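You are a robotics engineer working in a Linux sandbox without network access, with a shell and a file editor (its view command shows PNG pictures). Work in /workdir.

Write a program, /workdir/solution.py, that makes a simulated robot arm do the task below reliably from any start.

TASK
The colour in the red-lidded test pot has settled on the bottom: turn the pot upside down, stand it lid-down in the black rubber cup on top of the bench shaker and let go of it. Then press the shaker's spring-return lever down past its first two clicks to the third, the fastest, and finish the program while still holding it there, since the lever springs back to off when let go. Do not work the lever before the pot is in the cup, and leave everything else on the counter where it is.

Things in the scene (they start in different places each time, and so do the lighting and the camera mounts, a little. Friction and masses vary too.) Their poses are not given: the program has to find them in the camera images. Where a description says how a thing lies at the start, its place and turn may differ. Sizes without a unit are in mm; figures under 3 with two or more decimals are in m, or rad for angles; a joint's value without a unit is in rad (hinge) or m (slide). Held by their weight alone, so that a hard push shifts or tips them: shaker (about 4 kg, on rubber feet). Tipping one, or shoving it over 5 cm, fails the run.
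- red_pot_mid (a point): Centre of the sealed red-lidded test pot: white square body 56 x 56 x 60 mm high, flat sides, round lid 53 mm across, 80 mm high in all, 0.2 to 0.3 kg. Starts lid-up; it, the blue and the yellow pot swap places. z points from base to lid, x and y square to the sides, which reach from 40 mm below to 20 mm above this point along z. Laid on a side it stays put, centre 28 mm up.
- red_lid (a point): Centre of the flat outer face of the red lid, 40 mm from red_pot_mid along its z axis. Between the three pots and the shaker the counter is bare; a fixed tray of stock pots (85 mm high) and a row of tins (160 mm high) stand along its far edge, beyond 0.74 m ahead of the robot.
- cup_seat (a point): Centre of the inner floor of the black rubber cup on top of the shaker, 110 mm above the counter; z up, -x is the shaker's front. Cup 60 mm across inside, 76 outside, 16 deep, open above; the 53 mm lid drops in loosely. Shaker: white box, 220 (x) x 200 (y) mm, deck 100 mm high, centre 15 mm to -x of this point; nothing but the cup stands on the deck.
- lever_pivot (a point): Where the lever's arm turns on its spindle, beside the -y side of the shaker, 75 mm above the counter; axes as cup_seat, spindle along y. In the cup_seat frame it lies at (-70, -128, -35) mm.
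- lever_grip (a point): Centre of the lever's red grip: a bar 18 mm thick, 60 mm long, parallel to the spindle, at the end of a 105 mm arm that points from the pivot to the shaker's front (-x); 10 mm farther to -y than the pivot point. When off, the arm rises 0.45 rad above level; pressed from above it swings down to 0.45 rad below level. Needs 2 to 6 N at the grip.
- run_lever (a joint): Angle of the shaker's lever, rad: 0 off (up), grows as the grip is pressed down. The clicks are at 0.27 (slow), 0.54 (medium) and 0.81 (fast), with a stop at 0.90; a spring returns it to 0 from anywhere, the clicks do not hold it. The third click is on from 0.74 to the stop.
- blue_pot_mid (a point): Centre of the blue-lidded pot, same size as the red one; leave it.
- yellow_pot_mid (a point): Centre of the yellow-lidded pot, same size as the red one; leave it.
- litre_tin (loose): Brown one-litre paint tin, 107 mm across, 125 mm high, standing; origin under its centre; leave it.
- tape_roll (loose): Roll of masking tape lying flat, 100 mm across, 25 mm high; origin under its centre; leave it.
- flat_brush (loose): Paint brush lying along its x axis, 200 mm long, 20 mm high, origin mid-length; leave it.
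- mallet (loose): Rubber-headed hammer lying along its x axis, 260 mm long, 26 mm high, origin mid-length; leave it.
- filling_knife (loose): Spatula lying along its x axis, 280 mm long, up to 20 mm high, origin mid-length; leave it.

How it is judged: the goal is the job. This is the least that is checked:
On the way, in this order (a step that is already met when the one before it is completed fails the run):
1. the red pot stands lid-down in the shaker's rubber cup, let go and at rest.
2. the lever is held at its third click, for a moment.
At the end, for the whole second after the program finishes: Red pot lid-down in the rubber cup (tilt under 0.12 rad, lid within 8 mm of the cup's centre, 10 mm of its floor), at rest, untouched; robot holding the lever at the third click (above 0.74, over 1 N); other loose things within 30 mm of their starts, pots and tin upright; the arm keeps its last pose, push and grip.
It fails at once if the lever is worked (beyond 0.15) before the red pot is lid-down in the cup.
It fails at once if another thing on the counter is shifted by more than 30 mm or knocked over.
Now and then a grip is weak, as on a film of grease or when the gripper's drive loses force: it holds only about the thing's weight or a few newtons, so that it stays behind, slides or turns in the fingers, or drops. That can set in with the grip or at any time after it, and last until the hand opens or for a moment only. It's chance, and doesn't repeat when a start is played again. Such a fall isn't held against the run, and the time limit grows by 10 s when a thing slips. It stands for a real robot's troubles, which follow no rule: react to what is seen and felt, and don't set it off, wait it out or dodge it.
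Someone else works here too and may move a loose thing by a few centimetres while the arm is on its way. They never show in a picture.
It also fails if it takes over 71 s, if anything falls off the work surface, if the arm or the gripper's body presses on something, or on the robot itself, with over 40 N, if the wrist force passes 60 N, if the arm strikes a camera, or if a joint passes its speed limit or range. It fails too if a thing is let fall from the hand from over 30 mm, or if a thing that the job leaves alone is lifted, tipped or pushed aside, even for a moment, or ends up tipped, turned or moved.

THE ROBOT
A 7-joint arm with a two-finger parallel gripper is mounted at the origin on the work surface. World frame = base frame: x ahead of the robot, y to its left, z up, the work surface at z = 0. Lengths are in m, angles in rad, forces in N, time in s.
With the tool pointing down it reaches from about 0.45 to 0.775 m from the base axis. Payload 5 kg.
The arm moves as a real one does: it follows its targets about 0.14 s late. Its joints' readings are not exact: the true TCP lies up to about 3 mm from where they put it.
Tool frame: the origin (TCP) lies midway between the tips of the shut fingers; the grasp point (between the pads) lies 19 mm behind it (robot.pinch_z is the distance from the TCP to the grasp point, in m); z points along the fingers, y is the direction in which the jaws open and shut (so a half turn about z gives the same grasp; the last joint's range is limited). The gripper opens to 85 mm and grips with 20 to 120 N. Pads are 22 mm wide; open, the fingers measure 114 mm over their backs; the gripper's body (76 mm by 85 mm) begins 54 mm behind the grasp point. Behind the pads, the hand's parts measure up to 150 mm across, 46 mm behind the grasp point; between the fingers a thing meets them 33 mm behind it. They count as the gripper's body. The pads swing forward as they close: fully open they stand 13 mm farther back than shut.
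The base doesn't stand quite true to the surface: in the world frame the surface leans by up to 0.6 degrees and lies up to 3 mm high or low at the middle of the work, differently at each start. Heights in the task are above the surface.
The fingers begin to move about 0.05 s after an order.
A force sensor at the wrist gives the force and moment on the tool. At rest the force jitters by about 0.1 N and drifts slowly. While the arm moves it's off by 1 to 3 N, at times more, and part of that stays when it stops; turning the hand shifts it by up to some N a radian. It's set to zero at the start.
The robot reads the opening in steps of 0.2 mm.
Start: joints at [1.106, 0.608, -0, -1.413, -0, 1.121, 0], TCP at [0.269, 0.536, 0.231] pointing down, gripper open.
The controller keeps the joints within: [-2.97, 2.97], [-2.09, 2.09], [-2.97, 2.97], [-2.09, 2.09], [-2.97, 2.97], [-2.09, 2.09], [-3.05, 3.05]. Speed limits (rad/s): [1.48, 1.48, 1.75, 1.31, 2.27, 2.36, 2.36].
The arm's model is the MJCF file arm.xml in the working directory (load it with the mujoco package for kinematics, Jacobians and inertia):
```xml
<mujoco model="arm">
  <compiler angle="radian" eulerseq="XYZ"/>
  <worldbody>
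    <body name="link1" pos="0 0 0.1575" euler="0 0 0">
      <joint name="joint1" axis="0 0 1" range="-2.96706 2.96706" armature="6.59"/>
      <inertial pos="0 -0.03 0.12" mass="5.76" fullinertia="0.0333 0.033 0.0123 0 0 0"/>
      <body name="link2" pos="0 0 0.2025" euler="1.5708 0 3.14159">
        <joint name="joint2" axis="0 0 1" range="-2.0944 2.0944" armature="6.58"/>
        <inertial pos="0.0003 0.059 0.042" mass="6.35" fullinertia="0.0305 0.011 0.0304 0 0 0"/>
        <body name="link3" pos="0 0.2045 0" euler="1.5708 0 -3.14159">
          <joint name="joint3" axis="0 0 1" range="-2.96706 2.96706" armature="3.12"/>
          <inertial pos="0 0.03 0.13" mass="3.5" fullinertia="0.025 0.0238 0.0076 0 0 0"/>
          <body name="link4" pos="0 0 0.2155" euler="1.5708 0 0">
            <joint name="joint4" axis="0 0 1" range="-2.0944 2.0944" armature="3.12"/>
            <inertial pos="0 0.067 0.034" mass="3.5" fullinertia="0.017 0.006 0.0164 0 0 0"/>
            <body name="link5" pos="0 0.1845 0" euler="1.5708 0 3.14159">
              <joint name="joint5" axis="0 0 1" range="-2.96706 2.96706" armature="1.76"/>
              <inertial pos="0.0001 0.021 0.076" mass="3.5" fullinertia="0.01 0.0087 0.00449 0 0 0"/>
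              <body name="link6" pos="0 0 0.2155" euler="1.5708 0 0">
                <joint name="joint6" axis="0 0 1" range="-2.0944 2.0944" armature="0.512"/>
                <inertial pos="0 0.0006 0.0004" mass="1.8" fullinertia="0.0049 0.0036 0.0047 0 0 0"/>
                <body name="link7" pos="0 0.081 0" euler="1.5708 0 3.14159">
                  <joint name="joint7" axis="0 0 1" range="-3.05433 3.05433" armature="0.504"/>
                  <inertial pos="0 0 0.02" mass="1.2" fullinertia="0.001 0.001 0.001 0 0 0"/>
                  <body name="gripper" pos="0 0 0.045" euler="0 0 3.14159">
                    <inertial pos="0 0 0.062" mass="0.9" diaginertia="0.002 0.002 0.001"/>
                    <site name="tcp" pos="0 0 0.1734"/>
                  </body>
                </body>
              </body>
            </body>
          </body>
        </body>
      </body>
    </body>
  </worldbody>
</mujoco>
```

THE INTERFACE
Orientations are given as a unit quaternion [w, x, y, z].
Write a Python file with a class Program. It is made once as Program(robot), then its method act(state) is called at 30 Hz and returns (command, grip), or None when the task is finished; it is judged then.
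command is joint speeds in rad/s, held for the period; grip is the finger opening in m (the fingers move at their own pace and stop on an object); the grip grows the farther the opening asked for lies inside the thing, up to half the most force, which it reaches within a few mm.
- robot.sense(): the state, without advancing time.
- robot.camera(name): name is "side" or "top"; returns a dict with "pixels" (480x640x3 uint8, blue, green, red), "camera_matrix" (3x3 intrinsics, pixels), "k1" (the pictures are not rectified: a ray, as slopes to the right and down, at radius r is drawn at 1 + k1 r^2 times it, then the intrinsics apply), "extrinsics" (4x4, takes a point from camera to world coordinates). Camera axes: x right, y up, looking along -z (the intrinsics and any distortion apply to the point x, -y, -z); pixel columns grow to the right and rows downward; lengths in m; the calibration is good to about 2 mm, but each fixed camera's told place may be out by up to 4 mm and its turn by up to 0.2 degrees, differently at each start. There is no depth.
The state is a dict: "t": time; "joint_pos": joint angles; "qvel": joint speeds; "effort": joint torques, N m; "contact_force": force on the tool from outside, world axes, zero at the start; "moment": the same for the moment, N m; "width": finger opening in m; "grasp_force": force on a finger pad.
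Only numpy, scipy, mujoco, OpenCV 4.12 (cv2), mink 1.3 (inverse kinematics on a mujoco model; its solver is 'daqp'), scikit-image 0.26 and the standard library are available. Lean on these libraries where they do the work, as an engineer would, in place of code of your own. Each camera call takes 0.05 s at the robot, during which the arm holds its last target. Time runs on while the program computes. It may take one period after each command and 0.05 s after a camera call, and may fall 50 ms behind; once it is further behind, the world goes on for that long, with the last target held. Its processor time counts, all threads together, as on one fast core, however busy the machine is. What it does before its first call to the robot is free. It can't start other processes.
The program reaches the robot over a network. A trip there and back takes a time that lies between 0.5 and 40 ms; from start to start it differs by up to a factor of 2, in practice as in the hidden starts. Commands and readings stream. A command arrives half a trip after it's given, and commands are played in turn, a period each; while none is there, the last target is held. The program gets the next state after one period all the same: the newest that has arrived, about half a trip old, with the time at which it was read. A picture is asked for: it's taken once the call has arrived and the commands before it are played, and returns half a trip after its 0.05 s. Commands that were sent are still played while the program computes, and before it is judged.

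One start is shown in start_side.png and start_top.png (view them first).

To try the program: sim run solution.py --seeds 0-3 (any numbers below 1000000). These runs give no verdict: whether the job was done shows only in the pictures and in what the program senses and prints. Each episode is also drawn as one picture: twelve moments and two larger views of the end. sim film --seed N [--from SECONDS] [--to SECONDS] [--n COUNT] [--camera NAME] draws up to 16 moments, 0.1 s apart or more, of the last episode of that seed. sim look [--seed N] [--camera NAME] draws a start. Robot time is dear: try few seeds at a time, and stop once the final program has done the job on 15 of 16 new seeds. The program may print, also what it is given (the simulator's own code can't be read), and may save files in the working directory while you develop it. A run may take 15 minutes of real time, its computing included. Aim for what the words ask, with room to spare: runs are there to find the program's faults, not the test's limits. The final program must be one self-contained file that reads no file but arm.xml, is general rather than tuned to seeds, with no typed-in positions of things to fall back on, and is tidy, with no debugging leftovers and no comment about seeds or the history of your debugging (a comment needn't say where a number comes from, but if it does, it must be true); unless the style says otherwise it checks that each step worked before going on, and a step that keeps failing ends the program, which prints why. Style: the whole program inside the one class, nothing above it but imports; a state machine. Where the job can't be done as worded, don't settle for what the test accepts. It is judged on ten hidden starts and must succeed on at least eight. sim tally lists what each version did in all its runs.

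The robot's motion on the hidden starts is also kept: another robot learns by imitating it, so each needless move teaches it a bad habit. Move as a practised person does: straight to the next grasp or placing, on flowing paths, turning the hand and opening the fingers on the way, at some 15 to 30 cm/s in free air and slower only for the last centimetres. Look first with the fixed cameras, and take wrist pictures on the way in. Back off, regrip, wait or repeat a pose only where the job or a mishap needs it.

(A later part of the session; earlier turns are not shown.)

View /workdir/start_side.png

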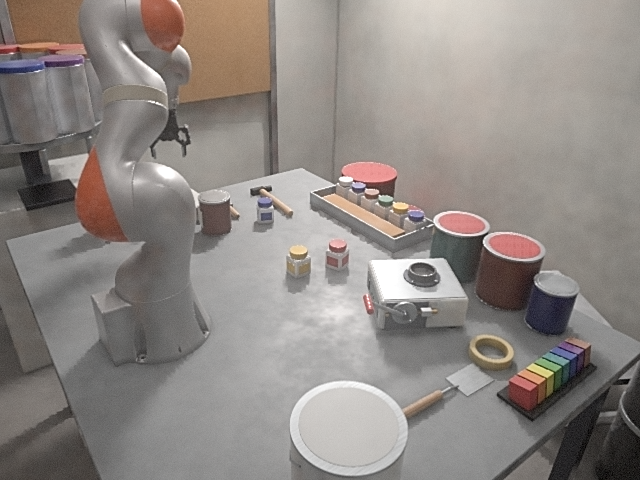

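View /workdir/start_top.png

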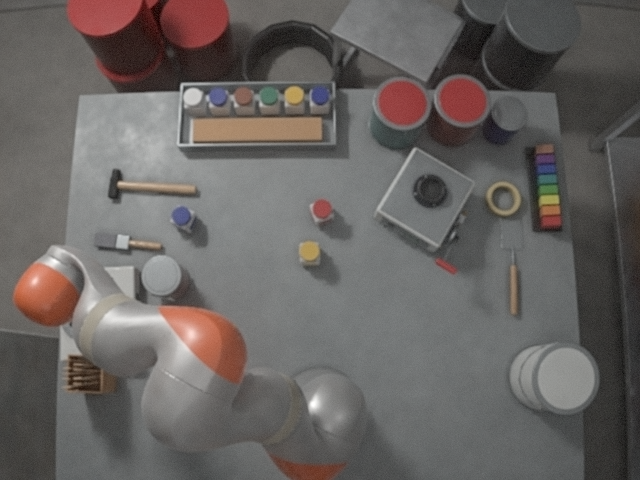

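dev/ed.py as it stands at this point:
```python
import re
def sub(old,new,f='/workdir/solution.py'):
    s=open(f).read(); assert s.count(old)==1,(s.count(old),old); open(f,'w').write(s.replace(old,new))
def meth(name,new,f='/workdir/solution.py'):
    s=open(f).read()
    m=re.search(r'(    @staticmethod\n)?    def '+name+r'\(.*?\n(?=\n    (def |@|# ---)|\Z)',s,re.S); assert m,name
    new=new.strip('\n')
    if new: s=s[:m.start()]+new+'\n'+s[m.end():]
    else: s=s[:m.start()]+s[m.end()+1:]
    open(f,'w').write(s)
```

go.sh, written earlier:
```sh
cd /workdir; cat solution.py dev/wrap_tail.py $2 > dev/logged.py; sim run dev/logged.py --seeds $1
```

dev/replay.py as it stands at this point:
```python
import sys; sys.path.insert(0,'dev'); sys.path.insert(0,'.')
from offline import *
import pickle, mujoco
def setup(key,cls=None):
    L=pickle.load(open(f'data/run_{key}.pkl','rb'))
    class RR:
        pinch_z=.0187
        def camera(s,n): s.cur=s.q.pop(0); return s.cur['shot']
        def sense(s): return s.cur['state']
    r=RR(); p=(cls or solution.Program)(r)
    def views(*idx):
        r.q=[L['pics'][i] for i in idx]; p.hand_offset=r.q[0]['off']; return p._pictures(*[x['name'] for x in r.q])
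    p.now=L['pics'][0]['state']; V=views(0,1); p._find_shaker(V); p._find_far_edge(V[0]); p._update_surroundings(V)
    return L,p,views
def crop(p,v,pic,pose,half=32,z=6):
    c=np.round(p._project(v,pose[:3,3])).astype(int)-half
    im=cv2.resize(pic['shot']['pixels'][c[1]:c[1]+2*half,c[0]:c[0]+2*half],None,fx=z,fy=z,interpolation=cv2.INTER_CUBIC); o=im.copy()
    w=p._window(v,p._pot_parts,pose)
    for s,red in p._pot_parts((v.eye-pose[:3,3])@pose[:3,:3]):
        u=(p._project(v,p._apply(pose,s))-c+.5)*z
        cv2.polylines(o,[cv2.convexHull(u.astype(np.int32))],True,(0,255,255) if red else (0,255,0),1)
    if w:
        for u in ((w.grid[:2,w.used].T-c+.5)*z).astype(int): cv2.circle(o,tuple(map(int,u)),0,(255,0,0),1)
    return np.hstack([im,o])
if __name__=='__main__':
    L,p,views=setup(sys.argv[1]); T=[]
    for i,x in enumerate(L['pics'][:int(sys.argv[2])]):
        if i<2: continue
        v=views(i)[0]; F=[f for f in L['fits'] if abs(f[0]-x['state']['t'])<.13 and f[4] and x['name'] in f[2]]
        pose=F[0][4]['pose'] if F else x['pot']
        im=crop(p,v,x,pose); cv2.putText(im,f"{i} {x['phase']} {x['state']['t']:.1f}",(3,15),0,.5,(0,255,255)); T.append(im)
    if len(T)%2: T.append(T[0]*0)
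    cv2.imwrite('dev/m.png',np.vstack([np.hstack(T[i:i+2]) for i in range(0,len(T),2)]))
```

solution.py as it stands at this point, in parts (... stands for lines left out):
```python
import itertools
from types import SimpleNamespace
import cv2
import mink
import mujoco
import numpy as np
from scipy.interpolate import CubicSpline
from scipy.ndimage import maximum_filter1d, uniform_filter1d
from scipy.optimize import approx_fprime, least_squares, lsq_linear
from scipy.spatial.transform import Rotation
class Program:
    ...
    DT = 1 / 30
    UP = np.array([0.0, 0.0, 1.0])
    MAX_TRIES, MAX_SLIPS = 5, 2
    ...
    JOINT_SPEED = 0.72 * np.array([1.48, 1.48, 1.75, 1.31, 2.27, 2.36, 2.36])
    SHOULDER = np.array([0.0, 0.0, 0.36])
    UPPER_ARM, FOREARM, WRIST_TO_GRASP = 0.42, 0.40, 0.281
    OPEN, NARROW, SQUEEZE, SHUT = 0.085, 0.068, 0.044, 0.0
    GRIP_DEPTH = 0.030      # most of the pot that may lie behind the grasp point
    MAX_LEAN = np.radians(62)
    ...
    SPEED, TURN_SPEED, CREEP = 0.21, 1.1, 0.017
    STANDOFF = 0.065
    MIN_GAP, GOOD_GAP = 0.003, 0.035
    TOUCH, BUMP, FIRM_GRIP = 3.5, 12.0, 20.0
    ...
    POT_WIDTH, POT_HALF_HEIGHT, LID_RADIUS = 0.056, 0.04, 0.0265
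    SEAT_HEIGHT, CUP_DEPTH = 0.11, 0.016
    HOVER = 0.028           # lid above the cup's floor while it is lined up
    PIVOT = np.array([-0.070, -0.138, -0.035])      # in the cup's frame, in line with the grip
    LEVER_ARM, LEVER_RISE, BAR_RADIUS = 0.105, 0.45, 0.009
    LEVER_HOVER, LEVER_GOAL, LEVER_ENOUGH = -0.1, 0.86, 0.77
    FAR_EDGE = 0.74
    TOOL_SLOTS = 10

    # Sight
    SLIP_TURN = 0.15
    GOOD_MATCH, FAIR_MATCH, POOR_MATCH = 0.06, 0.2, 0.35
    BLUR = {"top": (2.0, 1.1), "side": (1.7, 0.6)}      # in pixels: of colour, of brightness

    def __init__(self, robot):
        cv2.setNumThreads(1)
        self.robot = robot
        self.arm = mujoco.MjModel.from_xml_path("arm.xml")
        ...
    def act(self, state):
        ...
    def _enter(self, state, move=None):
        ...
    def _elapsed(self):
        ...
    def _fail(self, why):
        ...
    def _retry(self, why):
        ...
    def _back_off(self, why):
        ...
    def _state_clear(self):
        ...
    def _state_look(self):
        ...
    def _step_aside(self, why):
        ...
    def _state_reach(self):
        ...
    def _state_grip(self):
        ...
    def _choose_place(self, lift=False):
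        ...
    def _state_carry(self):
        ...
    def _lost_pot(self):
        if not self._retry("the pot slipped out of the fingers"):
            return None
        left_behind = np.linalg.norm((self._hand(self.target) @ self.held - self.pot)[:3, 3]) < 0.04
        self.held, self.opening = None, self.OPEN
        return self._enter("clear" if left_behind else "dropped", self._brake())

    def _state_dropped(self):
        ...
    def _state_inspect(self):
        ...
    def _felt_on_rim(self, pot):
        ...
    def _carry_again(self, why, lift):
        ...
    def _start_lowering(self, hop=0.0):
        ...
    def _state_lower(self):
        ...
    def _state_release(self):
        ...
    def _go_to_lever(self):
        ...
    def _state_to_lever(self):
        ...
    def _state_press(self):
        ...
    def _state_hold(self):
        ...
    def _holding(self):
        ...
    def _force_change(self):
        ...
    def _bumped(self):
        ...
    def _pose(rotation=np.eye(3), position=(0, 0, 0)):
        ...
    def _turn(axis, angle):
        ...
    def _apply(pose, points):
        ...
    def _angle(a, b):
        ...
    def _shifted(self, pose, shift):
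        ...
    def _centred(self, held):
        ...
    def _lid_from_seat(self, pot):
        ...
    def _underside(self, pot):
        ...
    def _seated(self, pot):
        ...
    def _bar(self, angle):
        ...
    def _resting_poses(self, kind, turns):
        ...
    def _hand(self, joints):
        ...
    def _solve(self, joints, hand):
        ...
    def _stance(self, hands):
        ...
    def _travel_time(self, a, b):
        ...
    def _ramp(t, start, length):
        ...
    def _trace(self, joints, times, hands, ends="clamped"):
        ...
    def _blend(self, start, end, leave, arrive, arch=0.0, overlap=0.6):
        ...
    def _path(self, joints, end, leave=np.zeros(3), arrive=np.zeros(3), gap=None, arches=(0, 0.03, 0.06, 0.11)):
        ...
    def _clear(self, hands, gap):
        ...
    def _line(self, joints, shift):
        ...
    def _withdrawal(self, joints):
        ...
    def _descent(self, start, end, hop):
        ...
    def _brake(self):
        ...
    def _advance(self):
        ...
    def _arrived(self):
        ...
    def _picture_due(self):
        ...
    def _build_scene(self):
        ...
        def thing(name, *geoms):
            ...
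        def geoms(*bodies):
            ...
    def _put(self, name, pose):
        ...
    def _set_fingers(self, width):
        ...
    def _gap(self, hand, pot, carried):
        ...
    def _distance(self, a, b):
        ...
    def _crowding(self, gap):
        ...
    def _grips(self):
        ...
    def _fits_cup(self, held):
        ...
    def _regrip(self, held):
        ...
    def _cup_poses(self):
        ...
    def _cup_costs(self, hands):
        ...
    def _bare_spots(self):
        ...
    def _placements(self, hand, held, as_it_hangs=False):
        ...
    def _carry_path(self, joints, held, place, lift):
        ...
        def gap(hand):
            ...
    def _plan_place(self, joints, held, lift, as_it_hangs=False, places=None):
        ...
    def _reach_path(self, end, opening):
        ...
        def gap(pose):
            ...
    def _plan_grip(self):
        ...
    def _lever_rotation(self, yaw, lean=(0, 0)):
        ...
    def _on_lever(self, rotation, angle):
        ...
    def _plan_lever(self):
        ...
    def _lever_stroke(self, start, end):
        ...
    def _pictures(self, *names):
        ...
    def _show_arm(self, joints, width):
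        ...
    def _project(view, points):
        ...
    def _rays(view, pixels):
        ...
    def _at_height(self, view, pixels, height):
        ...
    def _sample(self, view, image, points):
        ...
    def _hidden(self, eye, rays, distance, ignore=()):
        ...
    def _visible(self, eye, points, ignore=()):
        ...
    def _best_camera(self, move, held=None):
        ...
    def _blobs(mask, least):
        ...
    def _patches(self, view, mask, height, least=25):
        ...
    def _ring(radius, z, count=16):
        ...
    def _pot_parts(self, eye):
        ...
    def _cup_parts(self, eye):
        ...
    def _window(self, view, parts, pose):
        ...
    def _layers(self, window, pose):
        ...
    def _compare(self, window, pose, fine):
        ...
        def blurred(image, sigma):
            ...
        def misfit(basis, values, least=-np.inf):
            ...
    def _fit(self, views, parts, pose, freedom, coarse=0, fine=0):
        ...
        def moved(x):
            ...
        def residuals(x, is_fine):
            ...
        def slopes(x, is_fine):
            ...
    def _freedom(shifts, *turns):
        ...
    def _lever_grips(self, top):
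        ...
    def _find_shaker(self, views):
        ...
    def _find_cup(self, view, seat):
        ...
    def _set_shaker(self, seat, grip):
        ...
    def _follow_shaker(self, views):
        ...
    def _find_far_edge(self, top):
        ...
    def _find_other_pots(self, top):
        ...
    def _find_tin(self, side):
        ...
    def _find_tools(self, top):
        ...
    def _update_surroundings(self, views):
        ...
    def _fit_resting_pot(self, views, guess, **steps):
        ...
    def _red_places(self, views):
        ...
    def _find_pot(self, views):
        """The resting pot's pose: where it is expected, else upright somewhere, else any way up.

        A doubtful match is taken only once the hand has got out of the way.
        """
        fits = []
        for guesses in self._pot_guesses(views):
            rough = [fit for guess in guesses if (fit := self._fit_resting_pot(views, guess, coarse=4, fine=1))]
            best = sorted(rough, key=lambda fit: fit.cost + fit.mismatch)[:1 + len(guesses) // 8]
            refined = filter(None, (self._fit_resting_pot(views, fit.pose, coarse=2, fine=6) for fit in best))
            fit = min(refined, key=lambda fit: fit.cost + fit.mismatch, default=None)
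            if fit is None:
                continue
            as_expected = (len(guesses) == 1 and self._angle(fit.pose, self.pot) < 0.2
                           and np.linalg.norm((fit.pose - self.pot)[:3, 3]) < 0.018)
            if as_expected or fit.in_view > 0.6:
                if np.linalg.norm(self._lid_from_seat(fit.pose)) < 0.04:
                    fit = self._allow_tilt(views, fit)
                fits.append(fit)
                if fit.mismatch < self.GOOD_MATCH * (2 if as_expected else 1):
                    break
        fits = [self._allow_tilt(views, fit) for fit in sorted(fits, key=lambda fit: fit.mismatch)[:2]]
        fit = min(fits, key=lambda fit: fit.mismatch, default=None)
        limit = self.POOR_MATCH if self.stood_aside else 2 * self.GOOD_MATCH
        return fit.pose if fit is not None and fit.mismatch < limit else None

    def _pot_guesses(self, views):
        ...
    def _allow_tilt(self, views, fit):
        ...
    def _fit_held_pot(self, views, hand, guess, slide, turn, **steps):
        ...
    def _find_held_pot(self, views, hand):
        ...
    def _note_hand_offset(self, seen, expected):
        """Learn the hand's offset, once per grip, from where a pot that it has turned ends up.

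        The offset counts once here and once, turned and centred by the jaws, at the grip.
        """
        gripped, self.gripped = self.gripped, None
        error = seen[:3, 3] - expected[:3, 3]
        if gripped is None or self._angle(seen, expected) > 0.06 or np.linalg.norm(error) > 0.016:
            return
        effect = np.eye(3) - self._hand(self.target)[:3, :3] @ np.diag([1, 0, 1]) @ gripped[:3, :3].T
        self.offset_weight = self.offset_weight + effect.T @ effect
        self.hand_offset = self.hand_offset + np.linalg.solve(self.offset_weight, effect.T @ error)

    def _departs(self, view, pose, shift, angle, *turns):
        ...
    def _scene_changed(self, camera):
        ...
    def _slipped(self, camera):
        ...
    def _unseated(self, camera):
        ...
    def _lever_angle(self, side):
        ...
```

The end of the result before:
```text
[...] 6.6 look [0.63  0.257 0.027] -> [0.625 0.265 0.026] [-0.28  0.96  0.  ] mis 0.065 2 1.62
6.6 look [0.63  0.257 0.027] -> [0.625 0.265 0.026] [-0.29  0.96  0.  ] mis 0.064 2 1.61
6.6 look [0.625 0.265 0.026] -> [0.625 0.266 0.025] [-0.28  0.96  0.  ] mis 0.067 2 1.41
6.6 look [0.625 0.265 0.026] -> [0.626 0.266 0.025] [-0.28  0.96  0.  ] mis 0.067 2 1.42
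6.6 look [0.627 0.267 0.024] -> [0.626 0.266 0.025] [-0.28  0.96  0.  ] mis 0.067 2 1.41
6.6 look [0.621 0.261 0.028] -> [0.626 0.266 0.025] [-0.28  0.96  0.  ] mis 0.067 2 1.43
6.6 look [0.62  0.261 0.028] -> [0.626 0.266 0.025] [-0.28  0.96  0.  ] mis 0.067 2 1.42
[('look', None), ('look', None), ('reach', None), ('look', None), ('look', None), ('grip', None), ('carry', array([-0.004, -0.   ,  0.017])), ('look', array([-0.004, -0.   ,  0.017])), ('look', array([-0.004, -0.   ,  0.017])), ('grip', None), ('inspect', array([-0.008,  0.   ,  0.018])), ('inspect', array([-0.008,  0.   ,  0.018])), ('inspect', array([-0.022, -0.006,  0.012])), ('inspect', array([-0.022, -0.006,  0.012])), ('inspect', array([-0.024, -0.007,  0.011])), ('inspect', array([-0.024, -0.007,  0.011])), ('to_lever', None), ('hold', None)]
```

```bash
cd /workdir/dev && cat > e15.py <<'E'
from ed import *
sub("np.linalg.norm((fit.pose - self.pot)[:3, 3]) < 0.018)","np.linalg.norm((fit.pose - self.pot)[:3, 3]) < self.MAX_MISS)")
sub("np.linalg.norm(error) > 0.016:","np.linalg.norm(error) > self.MAX_MISS:")
sub("(2 if as_expected else 1)","(2 if as_expected and self.held is not None else 1)")
sub('''    SLIP_TURN = 0.15
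''','''    SLIP_TURN = 0.15        # a held pot that has turned farther has slipped
    MAX_MISS = 0.026        # how far camera and arm errors together can put a turned pot from its goal
''')
E
python e15.py; cd ..; awk 'length>120' solution.py; OMP_NUM_THREADS=1 python dev/offline.py | grep -c NO; source dev/f.sh; f 105 "'rim',True,(0,0,11),0,0"; f 23 "'rim',True,(-4.5,4.5,0),0,0"
```

```text
0
=== 'rim',True,(0,0,11),0,0
seed 105: ran (35.87 s, 3.25 s of it while the program computed)
  peaks (forces smoothed over 0.04 s; joint_speed as a share of its limit): {'wrist_N': 20.34, 'joint_speed': 0.72}; upsets: ['red_pot was moved 29 mm at 1.4 s']
     0.00 look>reach cpu 0.36 pot [0.441 0.313 0.037] zz 1.00 off [0. 0. 0.]
    1.8 s: something was moved
     1.71 reach>clear cpu 0.03 
     2.23 clear>look cpu 0.00 
     2.27 look>reach cpu 0.18 pot [0.462 0.332 0.037] zz 1.00 off [0. 0. 0.]
    4.2 s: the pot slipped out of the fingers
     4.24 carry>dropped cpu 0.00 
     4.78 dropped>clear cpu 0.00 
     5.67 clear>look cpu 0.00 
     5.71 look>reach cpu 0.17 pot [0.46  0.331 0.037] zz 1.00 off [0. 0. 0.]
    10.15 lower>release cpu 0.00 height 10.9 dF [-1.9  1.3 10.6]
    10.38 look>reach cpu 0.16 pot [0.624 0.265 0.025] zz -0.00 off [ 7.6  5.8 -7.7]
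    15.08 inspect>lower cpu 0.10 
    16.3 s: the lid caught on the cup's rim
    16.27 lower>inspect cpu 0.00 height 24.8 dF [-0.   2.3  6. ]
    16.4 s: the pot is not where it should be
    16.30 inspect>carry cpu 0.08 
    17.82 inspect>lower cpu 0.11 
    18.7 s: the lid caught on the cup's rim
    18.69 lower>inspect cpu 0.00 height 13.9 dF [-0.4  3.8 13.1]
    18.73 inspect>lower cpu 0.09 
    19.8 s: the lid caught on the cup's rim
    19.83 lower>inspect cpu 0.00 height 16.0 dF [-0.2  4.1 13.7]
    19.87 inspect>lower cpu 0.09 
    20.9 s: the lid caught on the cup's rim
    20.94 lower>inspect cpu 0.00 height 14.0 dF [-0.3  2.   4. ]
    21.1 s: the pot is not where it should be
    20.98 inspect>carry cpu 0.09 
    22.6 s: the pot is not where it should be
    22.52 inspect>carry cpu 0.12 
    23.82 inspect>lower cpu 0.09 
    25.07 lower>release cpu 0.00 height 7.4 dF [-1.1  3.7 15.8]
    25.27 release>to_lever cpu 0.02 
    25.8 s: the pot is not standing in the cup
    25.73 to_lever>clear cpu 0.03 
    26.28 clear>look cpu 0.00 
    26.4 s: no clear way to grip the pot
    26.32 look>clear cpu 1.32 pot [ 0.691 -0.289  0.037] zz -1.00 off [ 8.6 10.6 -4.3]
    29.14 clear>look cpu 0.00 
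    29.3 s: no clear way to grip the pot
    29.18 look>clear cpu 0.15 pot [ 0.691 -0.289  0.037] zz -1.00 off [ 8.6 10.6 -4.3]
    30.84 clear>look cpu 0.00 
    31.0 s: no clear way to grip the pot
    30.88 look>clear cpu 0.15 pot [ 0.691 -0.289  0.037] zz -1.00 off [ 8.6 10.6 -4.3]
    32.55 clear>look cpu 0.00 
    32.7 s: no clear way to grip the pot
    32.58 look>clear cpu 0.14 pot [ 0.691 -0.289  0.037] zz -1.00 off [ 8.6 10.6 -4.3]
    34.25 clear>look cpu 0.00 
    34.4 s: no clear way to grip the pot
    Giving up at 34.4 s: no clear way to grip the pot, 5 times
    34.28 look>failed cpu 0.14 pot [ 0.691 -0.289  0.037] zz -1.00 off [ 8.6 10.6 -4.3]
    log ef1b05
seed 105 drawn, picture: /workdir/pics/film_65_105.png
=== 'rim',True,(-4.5,4.5,0),0,0
seed 23: ran (22.47 s, 0.9 s of it while the program computed)
  peaks (forces smoothed over 0.04 s; joint_speed as a share of its limit): {'wrist_N': 22.55, 'joint_speed': 0.72}; upsets: ['red_pot was moved 27 mm at 1.5 s']
     0.00 look>reach cpu 0.39 pot [0.58  0.34  0.035] zz 1.00 off [0. 0. 0.]
    2.3 s: something was moved
     2.23 reach>clear cpu 0.03 
     2.76 clear>look cpu 0.00 
     2.79 look>reach cpu 0.21 pot [0.601 0.356 0.035] zz 1.00 off [0. 0. 0.]
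     7.68 lower>release cpu 0.00 height 6.8 dF [-0.9  1.2  6.6]
     7.92 look>reach cpu 0.14 pot [0.577 0.31  0.025] zz 0.00 off [0. 0. 0.]
    13.29 inspect>lower cpu 0.13 
    14.6 s: the lid caught on the cup's rim
    14.60 lower>inspect cpu 0.00 height 15.3 dF [0.  1.9 7.1]
    14.63 inspect>lower cpu 0.13 
    16.68 lower>release cpu 0.00 height 0.9 dF [-1.2  4.1 16.7]
    16.88 release>to_lever cpu 0.02 
    Done: the pot is in the cup and the lever is held at 0.78 rad with 3.7 N.
    log aa3b9d
seed 23 drawn, picture: /workdir/pics/film_66_23.png
```

View /workdir/pics/film_65_105.png

```bash
cd /workdir && OMP_NUM_THREADS=1 python - <<'E'
import sys; sys.path.insert(0,'dev')
from replay import *
L,p,views=setup('ef1b05')
for t in L['ticks']:
    if 3.2<t['t']<4.5: print('%.2f'%t['t'],t['phase'],'%.4f %.1f'%(t['width'],t['grasp_force']),np.round(t['contact_force'],1),p._hand(t['joint_pos'])[:3,3].round(3))
for t,s,v,pose,f in L['fits']:
    if f and t>15 and t<27 and f['mismatch']<.6 : print(round(t,1),s,pose[:3,3].round(3),'->',f['pose'][:3,3].round(3),f['pose'][:3,2].round(2),'mis %.3f'%(f['mismatch']),len(f['eyes']),round(f['in_view'],2))
print(p.cup[:3,3])
T=[]
for i,x in enumerate(L['pics']):
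    if 20<x['state']['t']<27:
        v=views(i)[0]
        c=np.round(p._project(v,p.cup[:3,3]+[0.0,0.0,.03])).astype(int)-50
        im=cv2.resize(x['shot']['pixels'][c[1]:c[1]+100,c[0]:c[0]+100],None,fx=3,fy=3,interpolation=cv2.INTER_CUBIC); cv2.putText(im,f"{i} {x['phase']} {x['state']['t']:.1f}",(3,15),0,.5,(0,255,255)); T.append(im)
while len(T)%5: T.append(T[0]*0)
cv2.imwrite('dev/m.png',np.vstack([np.hstack(T[i:i+5]) for i in range(0,len(T),5)]))
E
sim tally | tail -4
```

View /workdir/dev/m.png

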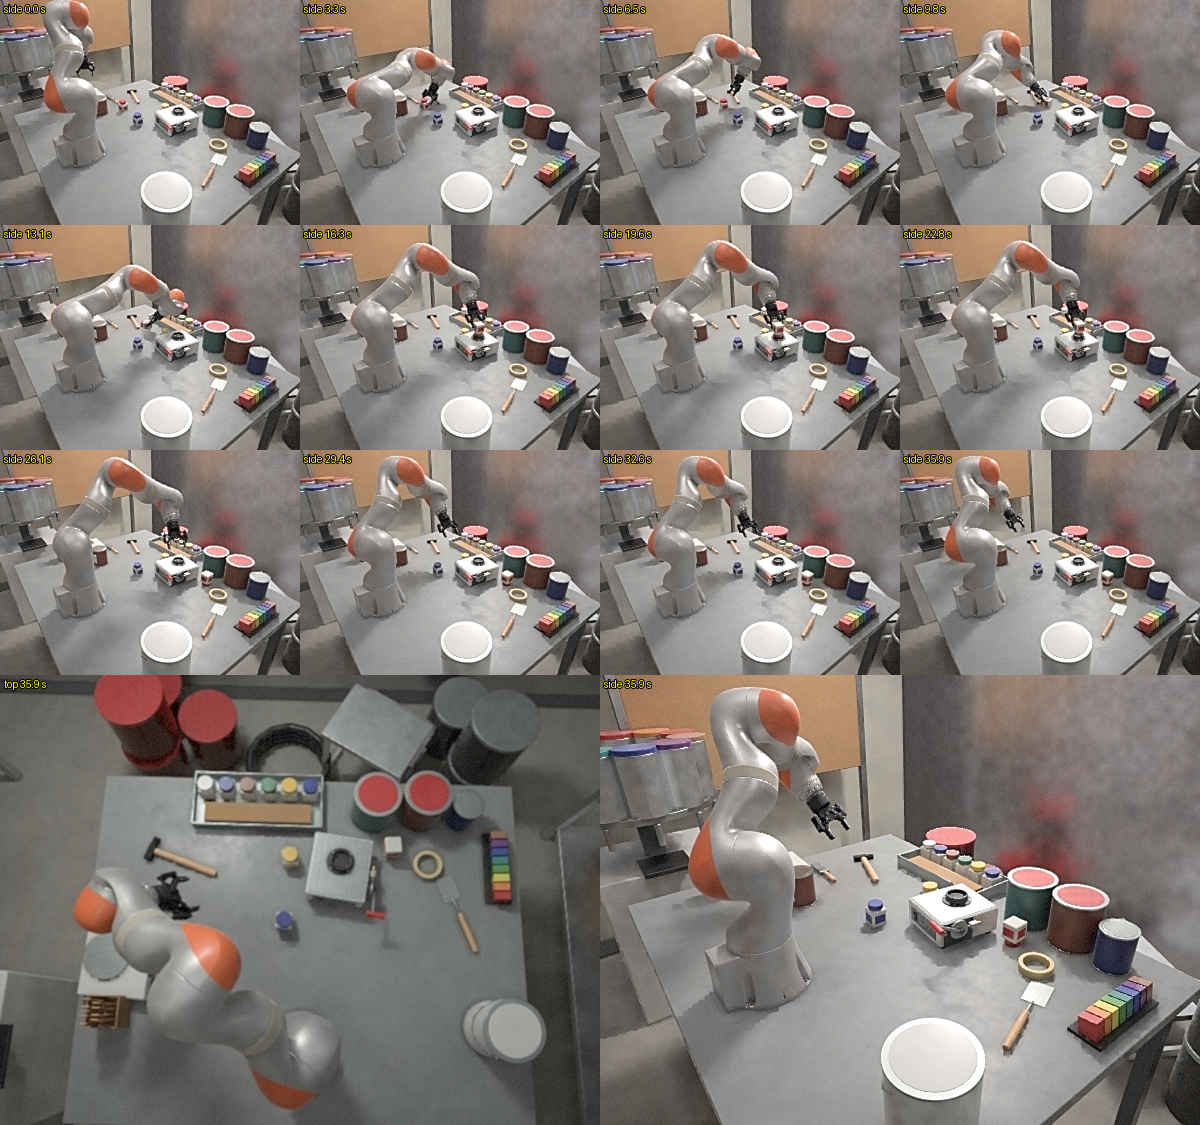

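```text
3.23 reach 0.0850 0.0 [ 2.7 -1.4 -2.3] [0.477 0.334 0.051]
3.26 grip 0.0850 0.0 [ 2.9 -0.8 -2.7] [0.477 0.334 0.049]
3.29 grip 0.0850 0.0 [ 2.9 -1.1 -2.6] [0.477 0.334 0.048]
3.38 grip 0.0773 0.0 [ 2.4 -0.8 -1.4] [0.477 0.334 0.047]
3.41 grip 0.0728 0.0 [ 2.2 -0.4 -1.7] [0.477 0.334 0.047]
3.44 grip 0.0683 1.8 [ 4.  -0.3 -0.4] [0.477 0.334 0.047]
3.48 grip 0.0633 1.1 [ 3.2 -2.8  0.1] [0.477 0.334 0.046]
3.51 grip 0.0586 0.4 [ 2.1 -1.7 -0.8] [0.477 0.334 0.046]
3.54 grip 0.0550 61.6 [ 2.2 -2.4 10.6] [0.477 0.334 0.047]
3.58 carry 0.0550 62.9 [ 2.1 -0.8  5.3] [0.477 0.334 0.047]
3.61 carry 0.0550 62.9 [ 2.1 -0.8  5.4] [0.477 0.334 0.047]
3.64 carry 0.0550 62.7 [ 1.8 -0.9  2.3] [0.477 0.334 0.047]
3.67 carry 0.0550 63.2 [ 2.  -0.6 -3.7] [0.477 0.334 0.047]
3.71 carry 0.0548 62.5 [ 2.3 -0.7 -5. ] [0.477 0.334 0.047]
3.74 carry 0.0548 62.4 [ 2.3 -0.7 -4.7] [0.477 0.334 0.048]
3.77 carry 0.0556 23.9 [ 2.5 -1.1 -4.6] [0.477 0.334 0.049]
3.81 carry 0.0556 15.7 [ 2.2 -1.  -4.4] [0.477 0.334 0.051]
3.84 carry 0.0559 14.0 [ 2.6 -1.  -4.3] [0.477 0.334 0.052]
3.88 carry 0.0559 13.4 [ 2.1 -1.1 -3.7] [0.477 0.334 0.055]
3.91 carry 0.0559 12.8 [ 1.7 -0.8 -2.2] [0.477 0.334 0.057]
3.94 carry 0.0559 12.1 [ 2.1 -0.1 -3. ] [0.477 0.334 0.059]
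3.98 carry 0.0559 11.2 [ 1.4 -1.1 -2.1] [0.478 0.334 0.062]
4.01 carry 0.0559 10.3 [ 2.2 -0.6 -3. ] [0.478 0.334 0.065]
4.04 carry 0.0556 9.2 [ 1.4 -0.1 -2.4] [0.479 0.333 0.068]
4.08 carry 0.0556 7.9 [ 1.4 -0.1 -2.2] [0.48  0.333 0.071]
4.11 carry 0.0556 8.6 [ 1.7 -0.3 -2.7] [0.481 0.332 0.073]
4.14 carry 0.0552 11.6 [ 1.  -1.6 -2.4] [0.483 0.331 0.076]
4.17 carry 0.0546 12.6 [ 1.8 -1.2 -0.5] [0.485 0.33  0.078]
4.21 carry 0.0509 2.7 [ 2.2 -3.9 -0.7] [0.487 0.329 0.08 ]
4.24 carry 0.0460 0.0 [ 1.8  1.1 -0.8] [0.49  0.328 0.082]
4.28 dropped 0.0441 0.0 [2.9 0.2 0.7] [0.493 0.326 0.083]
4.31 dropped 0.0454 0.0 [ 2.2 -0.3  1.1] [0.496 0.325 0.084]
4.34 dropped 0.0499 0.0 [ 3.4 -0.6 -0. ] [0.499 0.323 0.085]
4.38 dropped 0.0548 0.0 [ 3.6 -1.8  0.2] [0.502 0.322 0.086]
4.41 dropped 0.0597 0.0 [ 3.9 -1.5 -0.8] [0.504 0.32  0.086]
4.44 dropped 0.0644 0.0 [ 1.5 -1.9  0.3] [0.507 0.319 0.086]
4.47 dropped 0.0691 0.0 [ 1.6 -2.7 -0.9] [0.509 0.318 0.087]
15.2 inspect [ 0.614 -0.108  0.177] -> [ 0.616 -0.107  0.178] [ 0.    0.02 -1.  ] mis 0.049 2 1.38
15.2 inspect [ 0.616 -0.107  0.178] -> [ 0.616 -0.107  0.178] [ 0.  0. -1.] mis 0.047 2 1.34
16.4 inspect [ 0.614 -0.108  0.174] -> [ 0.614 -0.109  0.163] [ 0.  0. -1.] mis 0.045 2 1.52
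16.4 inspect [ 0.614 -0.109  0.163] -> [ 0.614 -0.109  0.164] [-0. -0. -1.] mis 0.043 2 1.44
17.9 inspect [ 0.614 -0.108  0.177] -> [ 0.618 -0.104  0.163] [ 0.  0. -1.] mis 0.072 2 1.15
17.9 inspect [ 0.618 -0.104  0.163] -> [ 0.621 -0.101  0.161] [-0.  0. -1.] mis 0.072 2 1.02
18.8 inspect [ 0.614 -0.108  0.163] -> [ 0.62  -0.101  0.148] [ 0.    0.02 -1.  ] mis 0.048 2 0.89
18.8 inspect [ 0.62  -0.101  0.148] -> [ 0.62  -0.102  0.148] [ 0. -0. -1.] mis 0.020 1 0.55
20.0 inspect [ 0.614 -0.108  0.165] -> [ 0.623 -0.091  0.145] [ 0.    0.01 -1.  ] mis 0.040 2 1.09
20.0 inspect [ 0.623 -0.091  0.145] -> [ 0.623 -0.091  0.145] [ 0. -0. -1.] mis 0.024 1 0.52
21.1 inspect [ 0.614 -0.108  0.163] -> [ 0.618 -0.108  0.149] [ 0.    0.01 -1.  ] mis 0.051 2 0.8
21.1 inspect [ 0.618 -0.108  0.149] -> [ 0.618 -0.109  0.149] [-0. -0. -1.] mis 0.017 1 0.56
22.6 inspect [ 0.614 -0.108  0.177] -> [ 0.617 -0.107  0.167] [ 0.    0.01 -1.  ] mis 0.077 2 1.14
22.6 inspect [ 0.617 -0.107  0.167] -> [ 0.624 -0.1    0.163] [-0.  0. -1.] mis 0.074 2 1.1
23.9 inspect [ 0.614 -0.108  0.177] -> [ 0.621 -0.101  0.162] [ 0.  0. -1.] mis 0.065 2 0.93
23.9 inspect [ 0.621 -0.101  0.162] -> [ 0.621 -0.101  0.161] [-0.  0. -1.] mis 0.044 1 0.7
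26.4 look [ 0.66  -0.293  0.039] -> [ 0.688 -0.292  0.04 ] [ 0. -0. -1.] mis 0.141 2 2.0
26.4 look [ 0.66  -0.293  0.039] -> [ 0.687 -0.292  0.04 ] [ 0.  0. -1.] mis 0.055 2 2.0
26.4 look [ 0.66  -0.293  0.039] -> [ 0.686 -0.286  0.038] [ 0.  0. -1.] mis 0.596 2 2.0
26.4 look [ 0.687 -0.292  0.04 ] -> [ 0.691 -0.289  0.037] [ 0.  0. -1.] mis 0.041 2 2.0
26.4 look [ 0.688 -0.292  0.04 ] -> [ 0.691 -0.289  0.037] [ 0.  0. -1.] mis 0.042 2 2.0
[ 0.614 -0.108  0.109]
version 20, dev/logged.py: 3 runs, on seeds 105,108-109; peak wrist force 21 N, highest fall 0 mm, largest shift of a thing to be left alone 0 mm
version 21, dev/logged.py: 1 runs, on seeds 105; peak wrist force 20 N, highest fall 54 mm, largest shift of a thing to be left alone 0 mm
version 22, dev/logged.py: 1 runs, on seeds 23; peak wrist force 23 N, highest fall 0 mm, largest shift of a thing to be left alone 0 mm
The program as it stands hasn't run.
```

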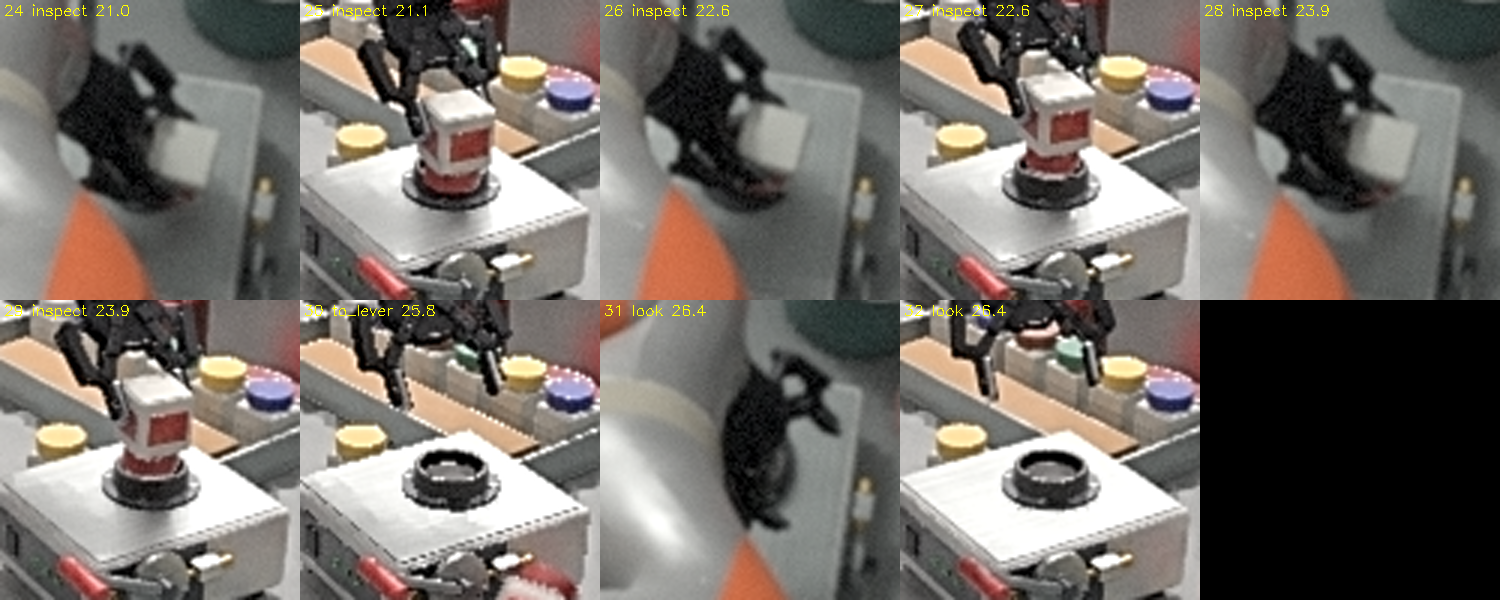

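```bash
cd /workdir/dev && cat > e16.py <<'E'
from ed import *
sub('''        left_behind = np.linalg.norm((self._hand(self.target) @ self.held - self.pot)[:3, 3]) < 0.04
''','''        left_behind = np.linalg.norm((self._hand(self.now["joint_pos"]) @ self.held - self.pot)[:3, 3]) < 0.055
''')
E
python e16.py; cd ..; cat > dev/badcup.py <<'E'

_L=Program
class Program(_L):
    def _find_cup(s,view,seat):
        return s._fit([view],s._cup_parts,s._pose(position=seat),s._freedom([.008,.008,0]),fine=12).pose[:3,3]
E
OMP_NUM_THREADS=1 python - <<'E'
import sys; sys.path.insert(0,'dev')
from replay import *
L,p,views=setup('aa3b9d'); P=L['pics']
for i,x in enumerate(P):
    if x['phase']=='look' and x['name']=='top' and x['held'] is not None: print((P[i+2]['pot']-x['pot'])[:3,3]*1e3,p._angle(P[i+2]['pot'],x['pot']),P[i+2]['pot'][:3,2],x['pot'][:3,2])
for t,s,v,pose,f in L['fits']:
    if f and t>2 and f['mismatch']<.6 : print(round(t,1),s,pose[:3,3].round(3),'->',f['pose'][:3,3].round(3),f['pose'][:3,2].round(2),'mis %.3f'%(f['mismatch']),len(f['eyes']),round(f['in_view'],2))
E
bash dev/go.sh 108 dev/badcup.py | grep -vE "  fit (reach|carry)|grip>carry|reach>grip|carry>lower|release>look|carry>inspect|to_lever>press|press>hold|hold>done|printed|run$"
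```

```text
[ -3.036   6.192 -10.535] 0.07786570634115648 [-0.424  0.906  0.   ] [-0.493  0.87   0.   ]
2.3 reach [0.58  0.34  0.035] -> [0.601 0.353 0.039] [0. 0. 1.] mis 0.008 1 0.91
2.9 look [0.58  0.34  0.035] -> [0.6   0.356 0.035] [0. 0. 1.] mis 0.020 2 1.88
2.9 look [0.6   0.356 0.035] -> [0.601 0.356 0.035] [0. 0. 1.] mis 0.018 2 1.77
3.7 reach [0.601 0.356 0.035] -> [0.602 0.356 0.035] [0. 0. 1.] mis 0.005 1 1.0
6.6 carry [0.581 0.305 0.062] -> [0.572 0.309 0.058] [-0.5   0.86  0.1 ] mis 0.066 1 0.76
8.0 look [0.58  0.303 0.035] -> [0.577 0.31  0.025] [-0.42  0.91  0.  ] mis 0.045 2 1.64
8.0 look [0.577 0.31  0.025] -> [0.577 0.31  0.025] [-0.42  0.91  0.  ] mis 0.044 2 1.5
13.4 inspect [ 0.543 -0.176  0.179] -> [ 0.545 -0.171  0.169] [ 0.01  0.02 -1.  ] mis 0.059 2 1.42
13.4 inspect [ 0.545 -0.171  0.169] -> [ 0.545 -0.171  0.169] [-0. -0. -1.] mis 0.077 2 1.32
14.7 inspect [ 0.543 -0.176  0.166] -> [ 0.545 -0.184  0.169] [ 0.01  0.02 -1.  ] mis 0.103 2 1.16
14.7 inspect [ 0.545 -0.184  0.169] -> [ 0.55  -0.181  0.165] [-0. -0. -1.] mis 0.092 2 1.3
17.4 to_lever [ 0.543 -0.176  0.151] -> [ 0.544 -0.178  0.15 ] [-0.03  0.01 -1.  ] mis 0.016 1 0.81
seed 108: ran (21.42 s, 1.06 s of it while the program computed)
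  peaks (forces smoothed over 0.04 s; joint_speed as a share of its limit): {'wrist_N': 32.75, 'joint_speed': 0.72}; upsets: ['red_pot was moved 27 mm at 1.9 s']
     0.00 look>reach cpu 0.49 pot [0.542 0.141 0.053] zz 1.00 off [0. 0. 0.]
    2.3 s: something was moved
     2.27 reach>clear cpu 0.03 
     2.79 clear>look cpu 0.00 
     2.83 look>reach cpu 0.32 pot [0.528 0.119 0.052] zz 1.00 off [0. 0. 0.]
     7.57 lower>release cpu 0.00 height 4.0 dF [-0.7 -1.4  6.4]
     7.80 look>reach cpu 0.17 pot [0.534 0.079 0.04 ] zz 0.00 off [-4.  -2.6  5.9]
        fit inspect ['top', 'side'] d= [ 5.  -1.5  0.1] ang 0.008 mis 0.062 cams 2
        fit inspect ['top', 'side'] d= [ 0.5  0.4 -0.2] ang 0.000 mis 0.068 cams 2
    13.42 inspect>lower cpu 0.12 
    14.8 s: the lid caught on the cup's rim
    14.81 lower>inspect cpu 0.00 height 10.1 dF [-0.3  7.4 22. ]
        fit inspect ['top', 'side'] d= [-0.8 -0.8 -0. ] ang 0.022 mis 0.055 cams 2
        fit inspect ['top', 'side'] d= [ 0.5  0.5 -0. ] ang 0.001 mis 0.060 cams 2
    14.84 inspect>lower cpu 0.12 
    15.18 lower>release cpu 0.00 height 16.0 dF [-8.8  1.5  7.5]
    15.38 release>to_lever cpu 0.03 
        fit to_lever ['side'] d= [ 0.1 -0.1 -0. ] ang 0.021 mis 0.052 cams 1
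    Done: the pot is in the cup and the lever is held at 1.07 rad with 15.2 N.
    log 68f32e
seed 108 drawn, picture: /workdir/pics/film_67_108.png
```

```bash
cd /workdir/dev && python -c "
from ed import *
sub('self._angle(seen, expected) > 0.06 or','self._angle(seen, expected) > 0.1 or')"; cd ..; awk 'length>120' solution.py; sim run solution.py --seeds 110-115
```

```text
seed 110: ran (20.0 s, 0.57 s of it while the program computed)
  peaks (forces smoothed over 0.04 s; joint_speed as a share of its limit): {'wrist_N': 21.89, 'joint_speed': 0.73}
  printed:
    Done: the pot is in the cup and the lever is held at 0.82 rad with 3.9 N.
seed 111: ran (19.92 s, 0.57 s of it while the program computed)
  peaks (forces smoothed over 0.04 s; joint_speed as a share of its limit): {'wrist_N': 21.3, 'joint_speed': 0.72}
  printed:
    Done: the pot is in the cup and the lever is held at 0.85 rad with 4.6 N.
seed 112: ran (20.62 s, 0.58 s of it while the program computed)
  peaks (forces smoothed over 0.04 s; joint_speed as a share of its limit): {'wrist_N': 20.01, 'joint_speed': 0.72}
  printed:
    Done: the pot is in the cup and the lever is held at 0.79 rad with 4.1 N.
seed 113: ran (19.47 s, 0.61 s of it while the program computed)
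  peaks (forces smoothed over 0.04 s; joint_speed as a share of its limit): {'wrist_N': 16.94, 'joint_speed': 0.72}
  printed:
    Done: the pot is in the cup and the lever is held at 0.85 rad with 4.2 N.
seed 114: ran (21.02 s, 0.6 s of it while the program computed)
  peaks (forces smoothed over 0.04 s; joint_speed as a share of its limit): {'wrist_N': 23.01, 'joint_speed': 0.72}
  printed:
    Done: the pot is in the cup and the lever is held at 0.80 rad with 3.8 N.
seed 115: ran (20.57 s, 0.6 s of it while the program computed)
  peaks (forces smoothed over 0.04 s; joint_speed as a share of its limit): {'wrist_N': 23.93, 'joint_speed': 0.72}
  printed:
    12.9 s: the lid caught on the cup's rim
    Done: the pot is in the cup and the lever is held at 0.83 rad with 4.3 N.
seed 110 drawn, picture: /workdir/pics/film_73_110.png
seed 111 drawn, picture: /workdir/pics/film_73_111.png
seed 112 drawn, picture: /workdir/pics/film_73_112.png
seed 113 drawn, picture: /workdir/pics/film_73_113.png
seed 114 drawn, picture: /workdir/pics/film_73_114.png
seed 115 drawn, picture: /workdir/pics/film_73_115.png
6 run
```

```bash
cd /workdir && sim run solution.py --seeds 116-120
```

```text
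seed 116: ran (19.72 s, 0.93 s of it while the program computed)
  peaks (forces smoothed over 0.04 s; joint_speed as a share of its limit): {'wrist_N': 15.9, 'joint_speed': 0.72}
  printed:
    Done: the pot is in the cup and the lever is held at 0.87 rad with 4.1 N.
seed 117: ran (25.42 s, 3.14 s of it while the program computed)
  peaks (forces smoothed over 0.04 s; joint_speed as a share of its limit): {'wrist_N': 49.49, 'joint_speed': 0.72}; upsets: ['red_pot was moved 29 mm at 2.3 s']
  printed:
    3.0 s: something was moved
    5.0 s: the pot slipped out of the fingers
    17.7 s: the lid caught on the cup's rim
    Done: the pot is in the cup and the lever is held at 0.84 rad with 3.9 N.
seed 118: ran (20.17 s, 0.81 s of it while the program computed)
  peaks (forces smoothed over 0.04 s; joint_speed as a share of its limit): {'wrist_N': 18.89, 'joint_speed': 0.72}; upsets: ['red_pot was moved 15 mm at 1.6 s']
  printed:
    2.0 s: something was moved
    Done: the pot is in the cup and the lever is held at 0.81 rad with 4.6 N.
seed 119: ran (22.03 s, 0.79 s of it while the program computed)
  peaks (forces smoothed over 0.04 s; joint_speed as a share of its limit): {'wrist_N': 24.69, 'joint_speed': 0.71}; upsets: ['red_pot was moved 27 mm at 2.8 s']
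  printed:
    3.2 s: something was moved
    Done: the pot is in the cup and the lever is held at 0.80 rad with 4.2 N.
seed 120: ran (21.41 s, 0.65 s of it while the program computed)
  peaks (forces smoothed over 0.04 s; joint_speed as a share of its limit): {'wrist_N': 16.58, 'joint_speed': 0.72}
  printed:
    Done: the pot is in the cup and the lever is held at 0.79 rad with 4.7 N.
seed 116 drawn, picture: /workdir/pics/film_78_116.png
seed 117 drawn, picture: /workdir/pics/film_78_117.png
seed 118 drawn, picture: /workdir/pics/film_78_118.png
seed 119 drawn, picture: /workdir/pics/film_78_119.png
seed 120 drawn, picture: /workdir/pics/film_78_120.png
5 run
```

```bash
cd /workdir && sim film --seed 117 --from 3.5 --to 11 --n 12 --camera side; cp pics/film_78_117.png dev/f117.png; bash dev/go.sh 117; python - <<'E'
import pickle,glob,os,numpy as np
L=pickle.load(open(max(glob.glob('data/run_*'),key=os.path.getmtime),'rb'))
for t in L['ticks']:
    if np.linalg.norm(t['contact_force'])>17: print('%.2f'%t['t'],t['phase'],'%.4f %.1f'%(t['width'],t['grasp_force']),np.round(t['contact_force'],1))
E
```

```text
picture: /workdir/pics/part_5_117.png
seed 117: ran (20.68 s, 1.26 s of it while the program computed)
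  peaks (forces smoothed over 0.04 s; joint_speed as a share of its limit): {'wrist_N': 14.93, 'joint_speed': 0.72}; upsets: ['red_pot was moved 29 mm at 2.3 s']
  printed:
     0.00 look>reach cpu 0.41 pot [0.591 0.031 0.041] zz 1.00 off [0. 0. 0.]
        fit reach ['top'] d= [14.  25.4  3.3] ang 0.279 mis 0.006 cams 1
    3.0 s: something was moved
     2.91 reach>clear cpu 0.03 
     3.37 clear>look cpu 0.00 
     3.40 look>reach cpu 0.63 pot [0.603 0.057 0.042] zz 1.00 off [0. 0. 0.]
     4.80 reach>grip cpu 0.00 
     5.13 grip>carry cpu 0.00 w 0.0550 f 63
        fit carry ['side'] d= [-1.1  1.3  0.8] ang 0.015 mis 0.106 cams 1
     8.12 carry>lower cpu 0.00 
     8.88 lower>release cpu 0.00 height 5.1 dF [-1.8  0.6  8.7]
     9.08 release>look cpu 0.00 
     9.12 look>reach cpu 0.17 pot [0.662 0.025 0.03 ] zz 0.00 off [ 1.6  0.4 -0.8]
    11.00 reach>grip cpu 0.00 
    11.32 grip>carry cpu 0.00 w 0.0554 f 62
    13.48 carry>inspect cpu 0.00 
        fit inspect ['top', 'side'] d= [ 1.2  4.  -6. ] ang 0.020 mis 0.017 cams 2
        fit inspect ['top', 'side'] d= [ 0.2  0.1 -0.4] ang 0.001 mis 0.016 cams 2
    13.52 inspect>lower cpu 0.11 
    14.91 lower>release cpu 0.00 height 3.3 dF [0.3 1.2 4.8]
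    15.11 release>to_lever cpu 0.02 
        fit to_lever ['side'] d= [-2.5  0.2 -2.4] ang 0.040 mis 0.010 cams 1
    16.96 to_lever>press cpu 0.00 
    18.99 press>hold cpu 0.00 
    Done: the pot is in the cup and the lever is held at 0.83 rad with 4.2 N.
    19.32 hold>done cpu 0.01 
    log c9eeda
seed 117 drawn, picture: /workdir/pics/film_79_117.png
1 run
8.92 release 0.0550 65.3 [-6.7  4.5 16. ]
8.95 release 0.0550 65.5 [-6.5  4.2 16.6]
```

View /workdir/pics/part_5_117.png

View /workdir/dev/f117.png

```bash
cd /workdir; sim tally | tail -4
```

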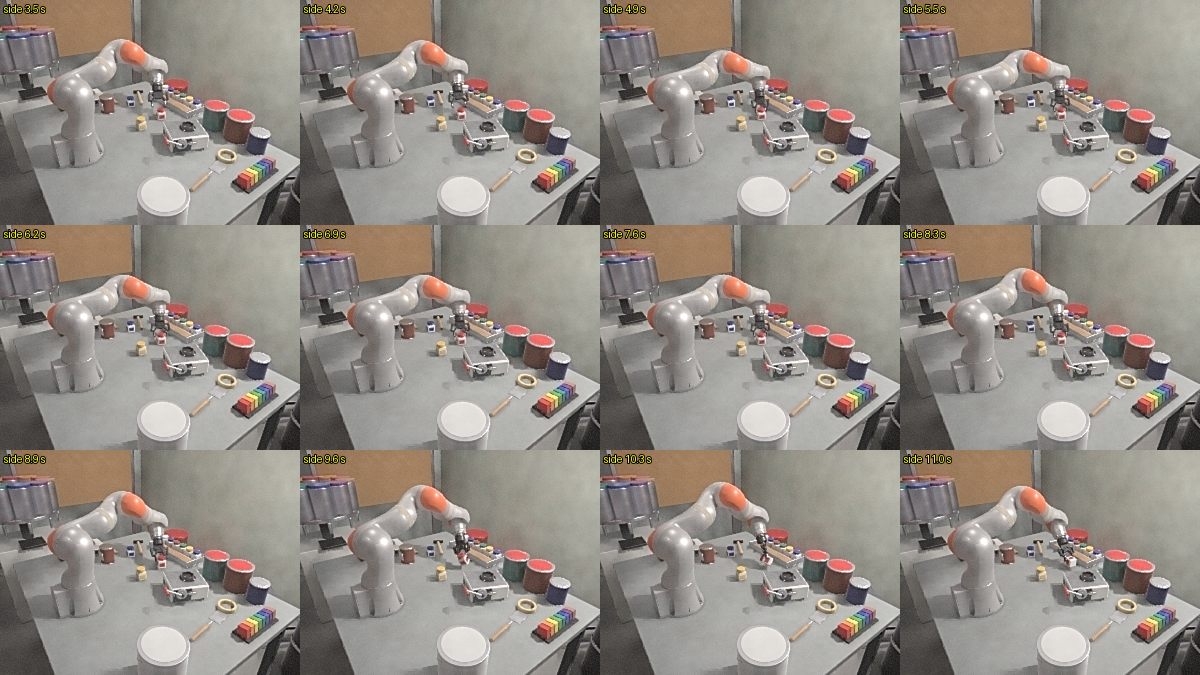

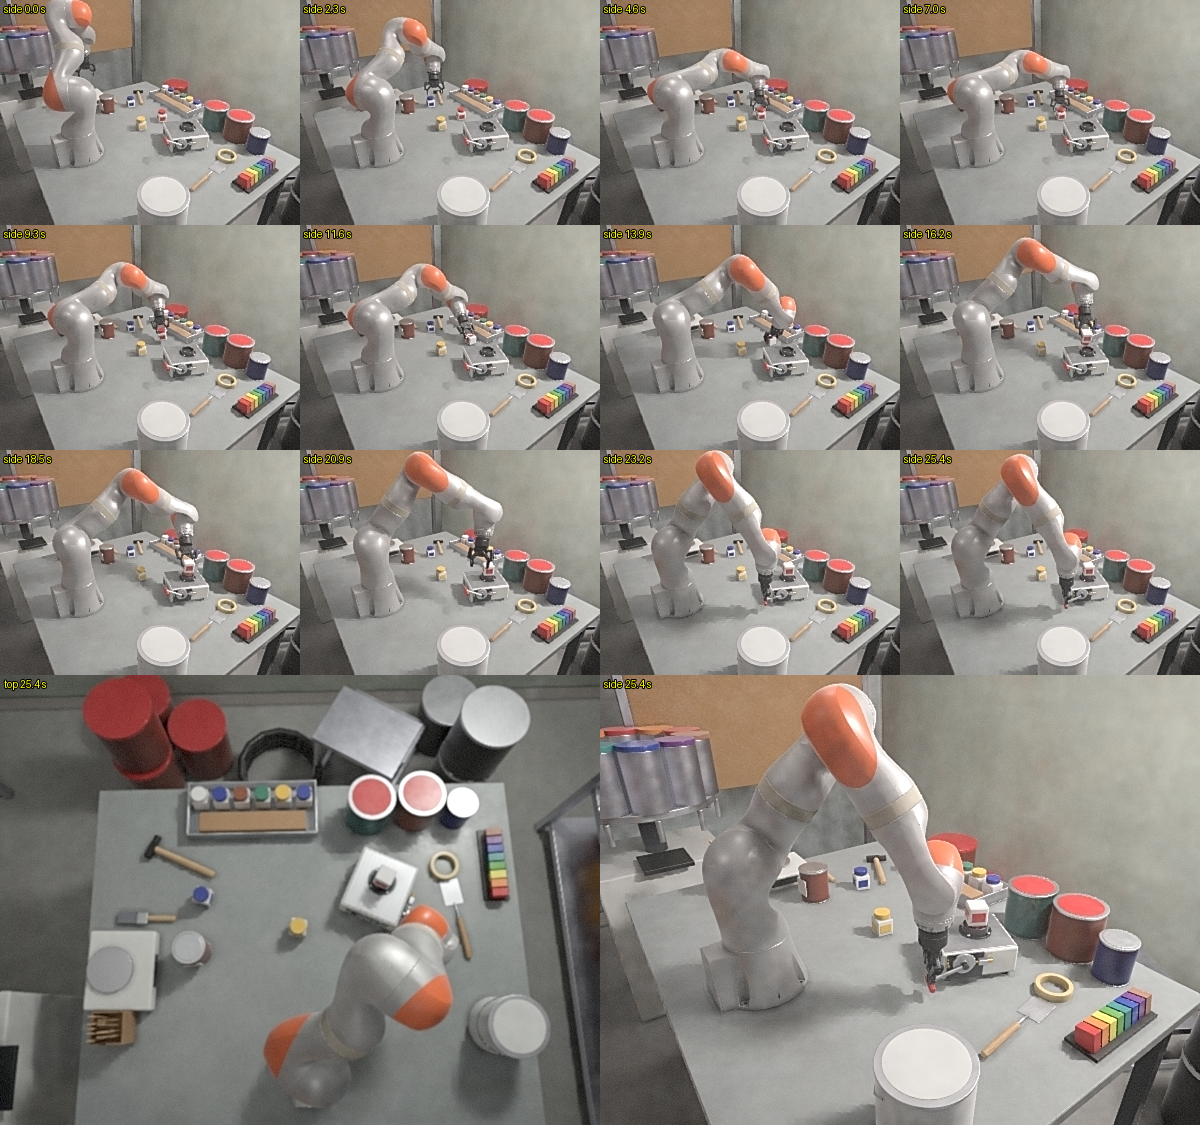

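```text
version 22, dev/logged.py: 1 runs, on seeds 23; peak wrist force 23 N, highest fall 0 mm, largest shift of a thing to be left alone 0 mm
version 23, dev/logged.py: 1 runs, on seeds 108; peak wrist force 33 N, highest fall 0 mm, largest shift of a thing to be left alone 0 mm
version 24, solution.py as it stands: 11 runs, on seeds 110-120; peak wrist force 50 N, highest fall 0 mm, largest shift of a thing to be left alone 0 mm
version 25, dev/logged.py: 1 runs, on seeds 117; peak wrist force 15 N, highest fall 0 mm, largest shift of a thing to be left alone 0 mm
```

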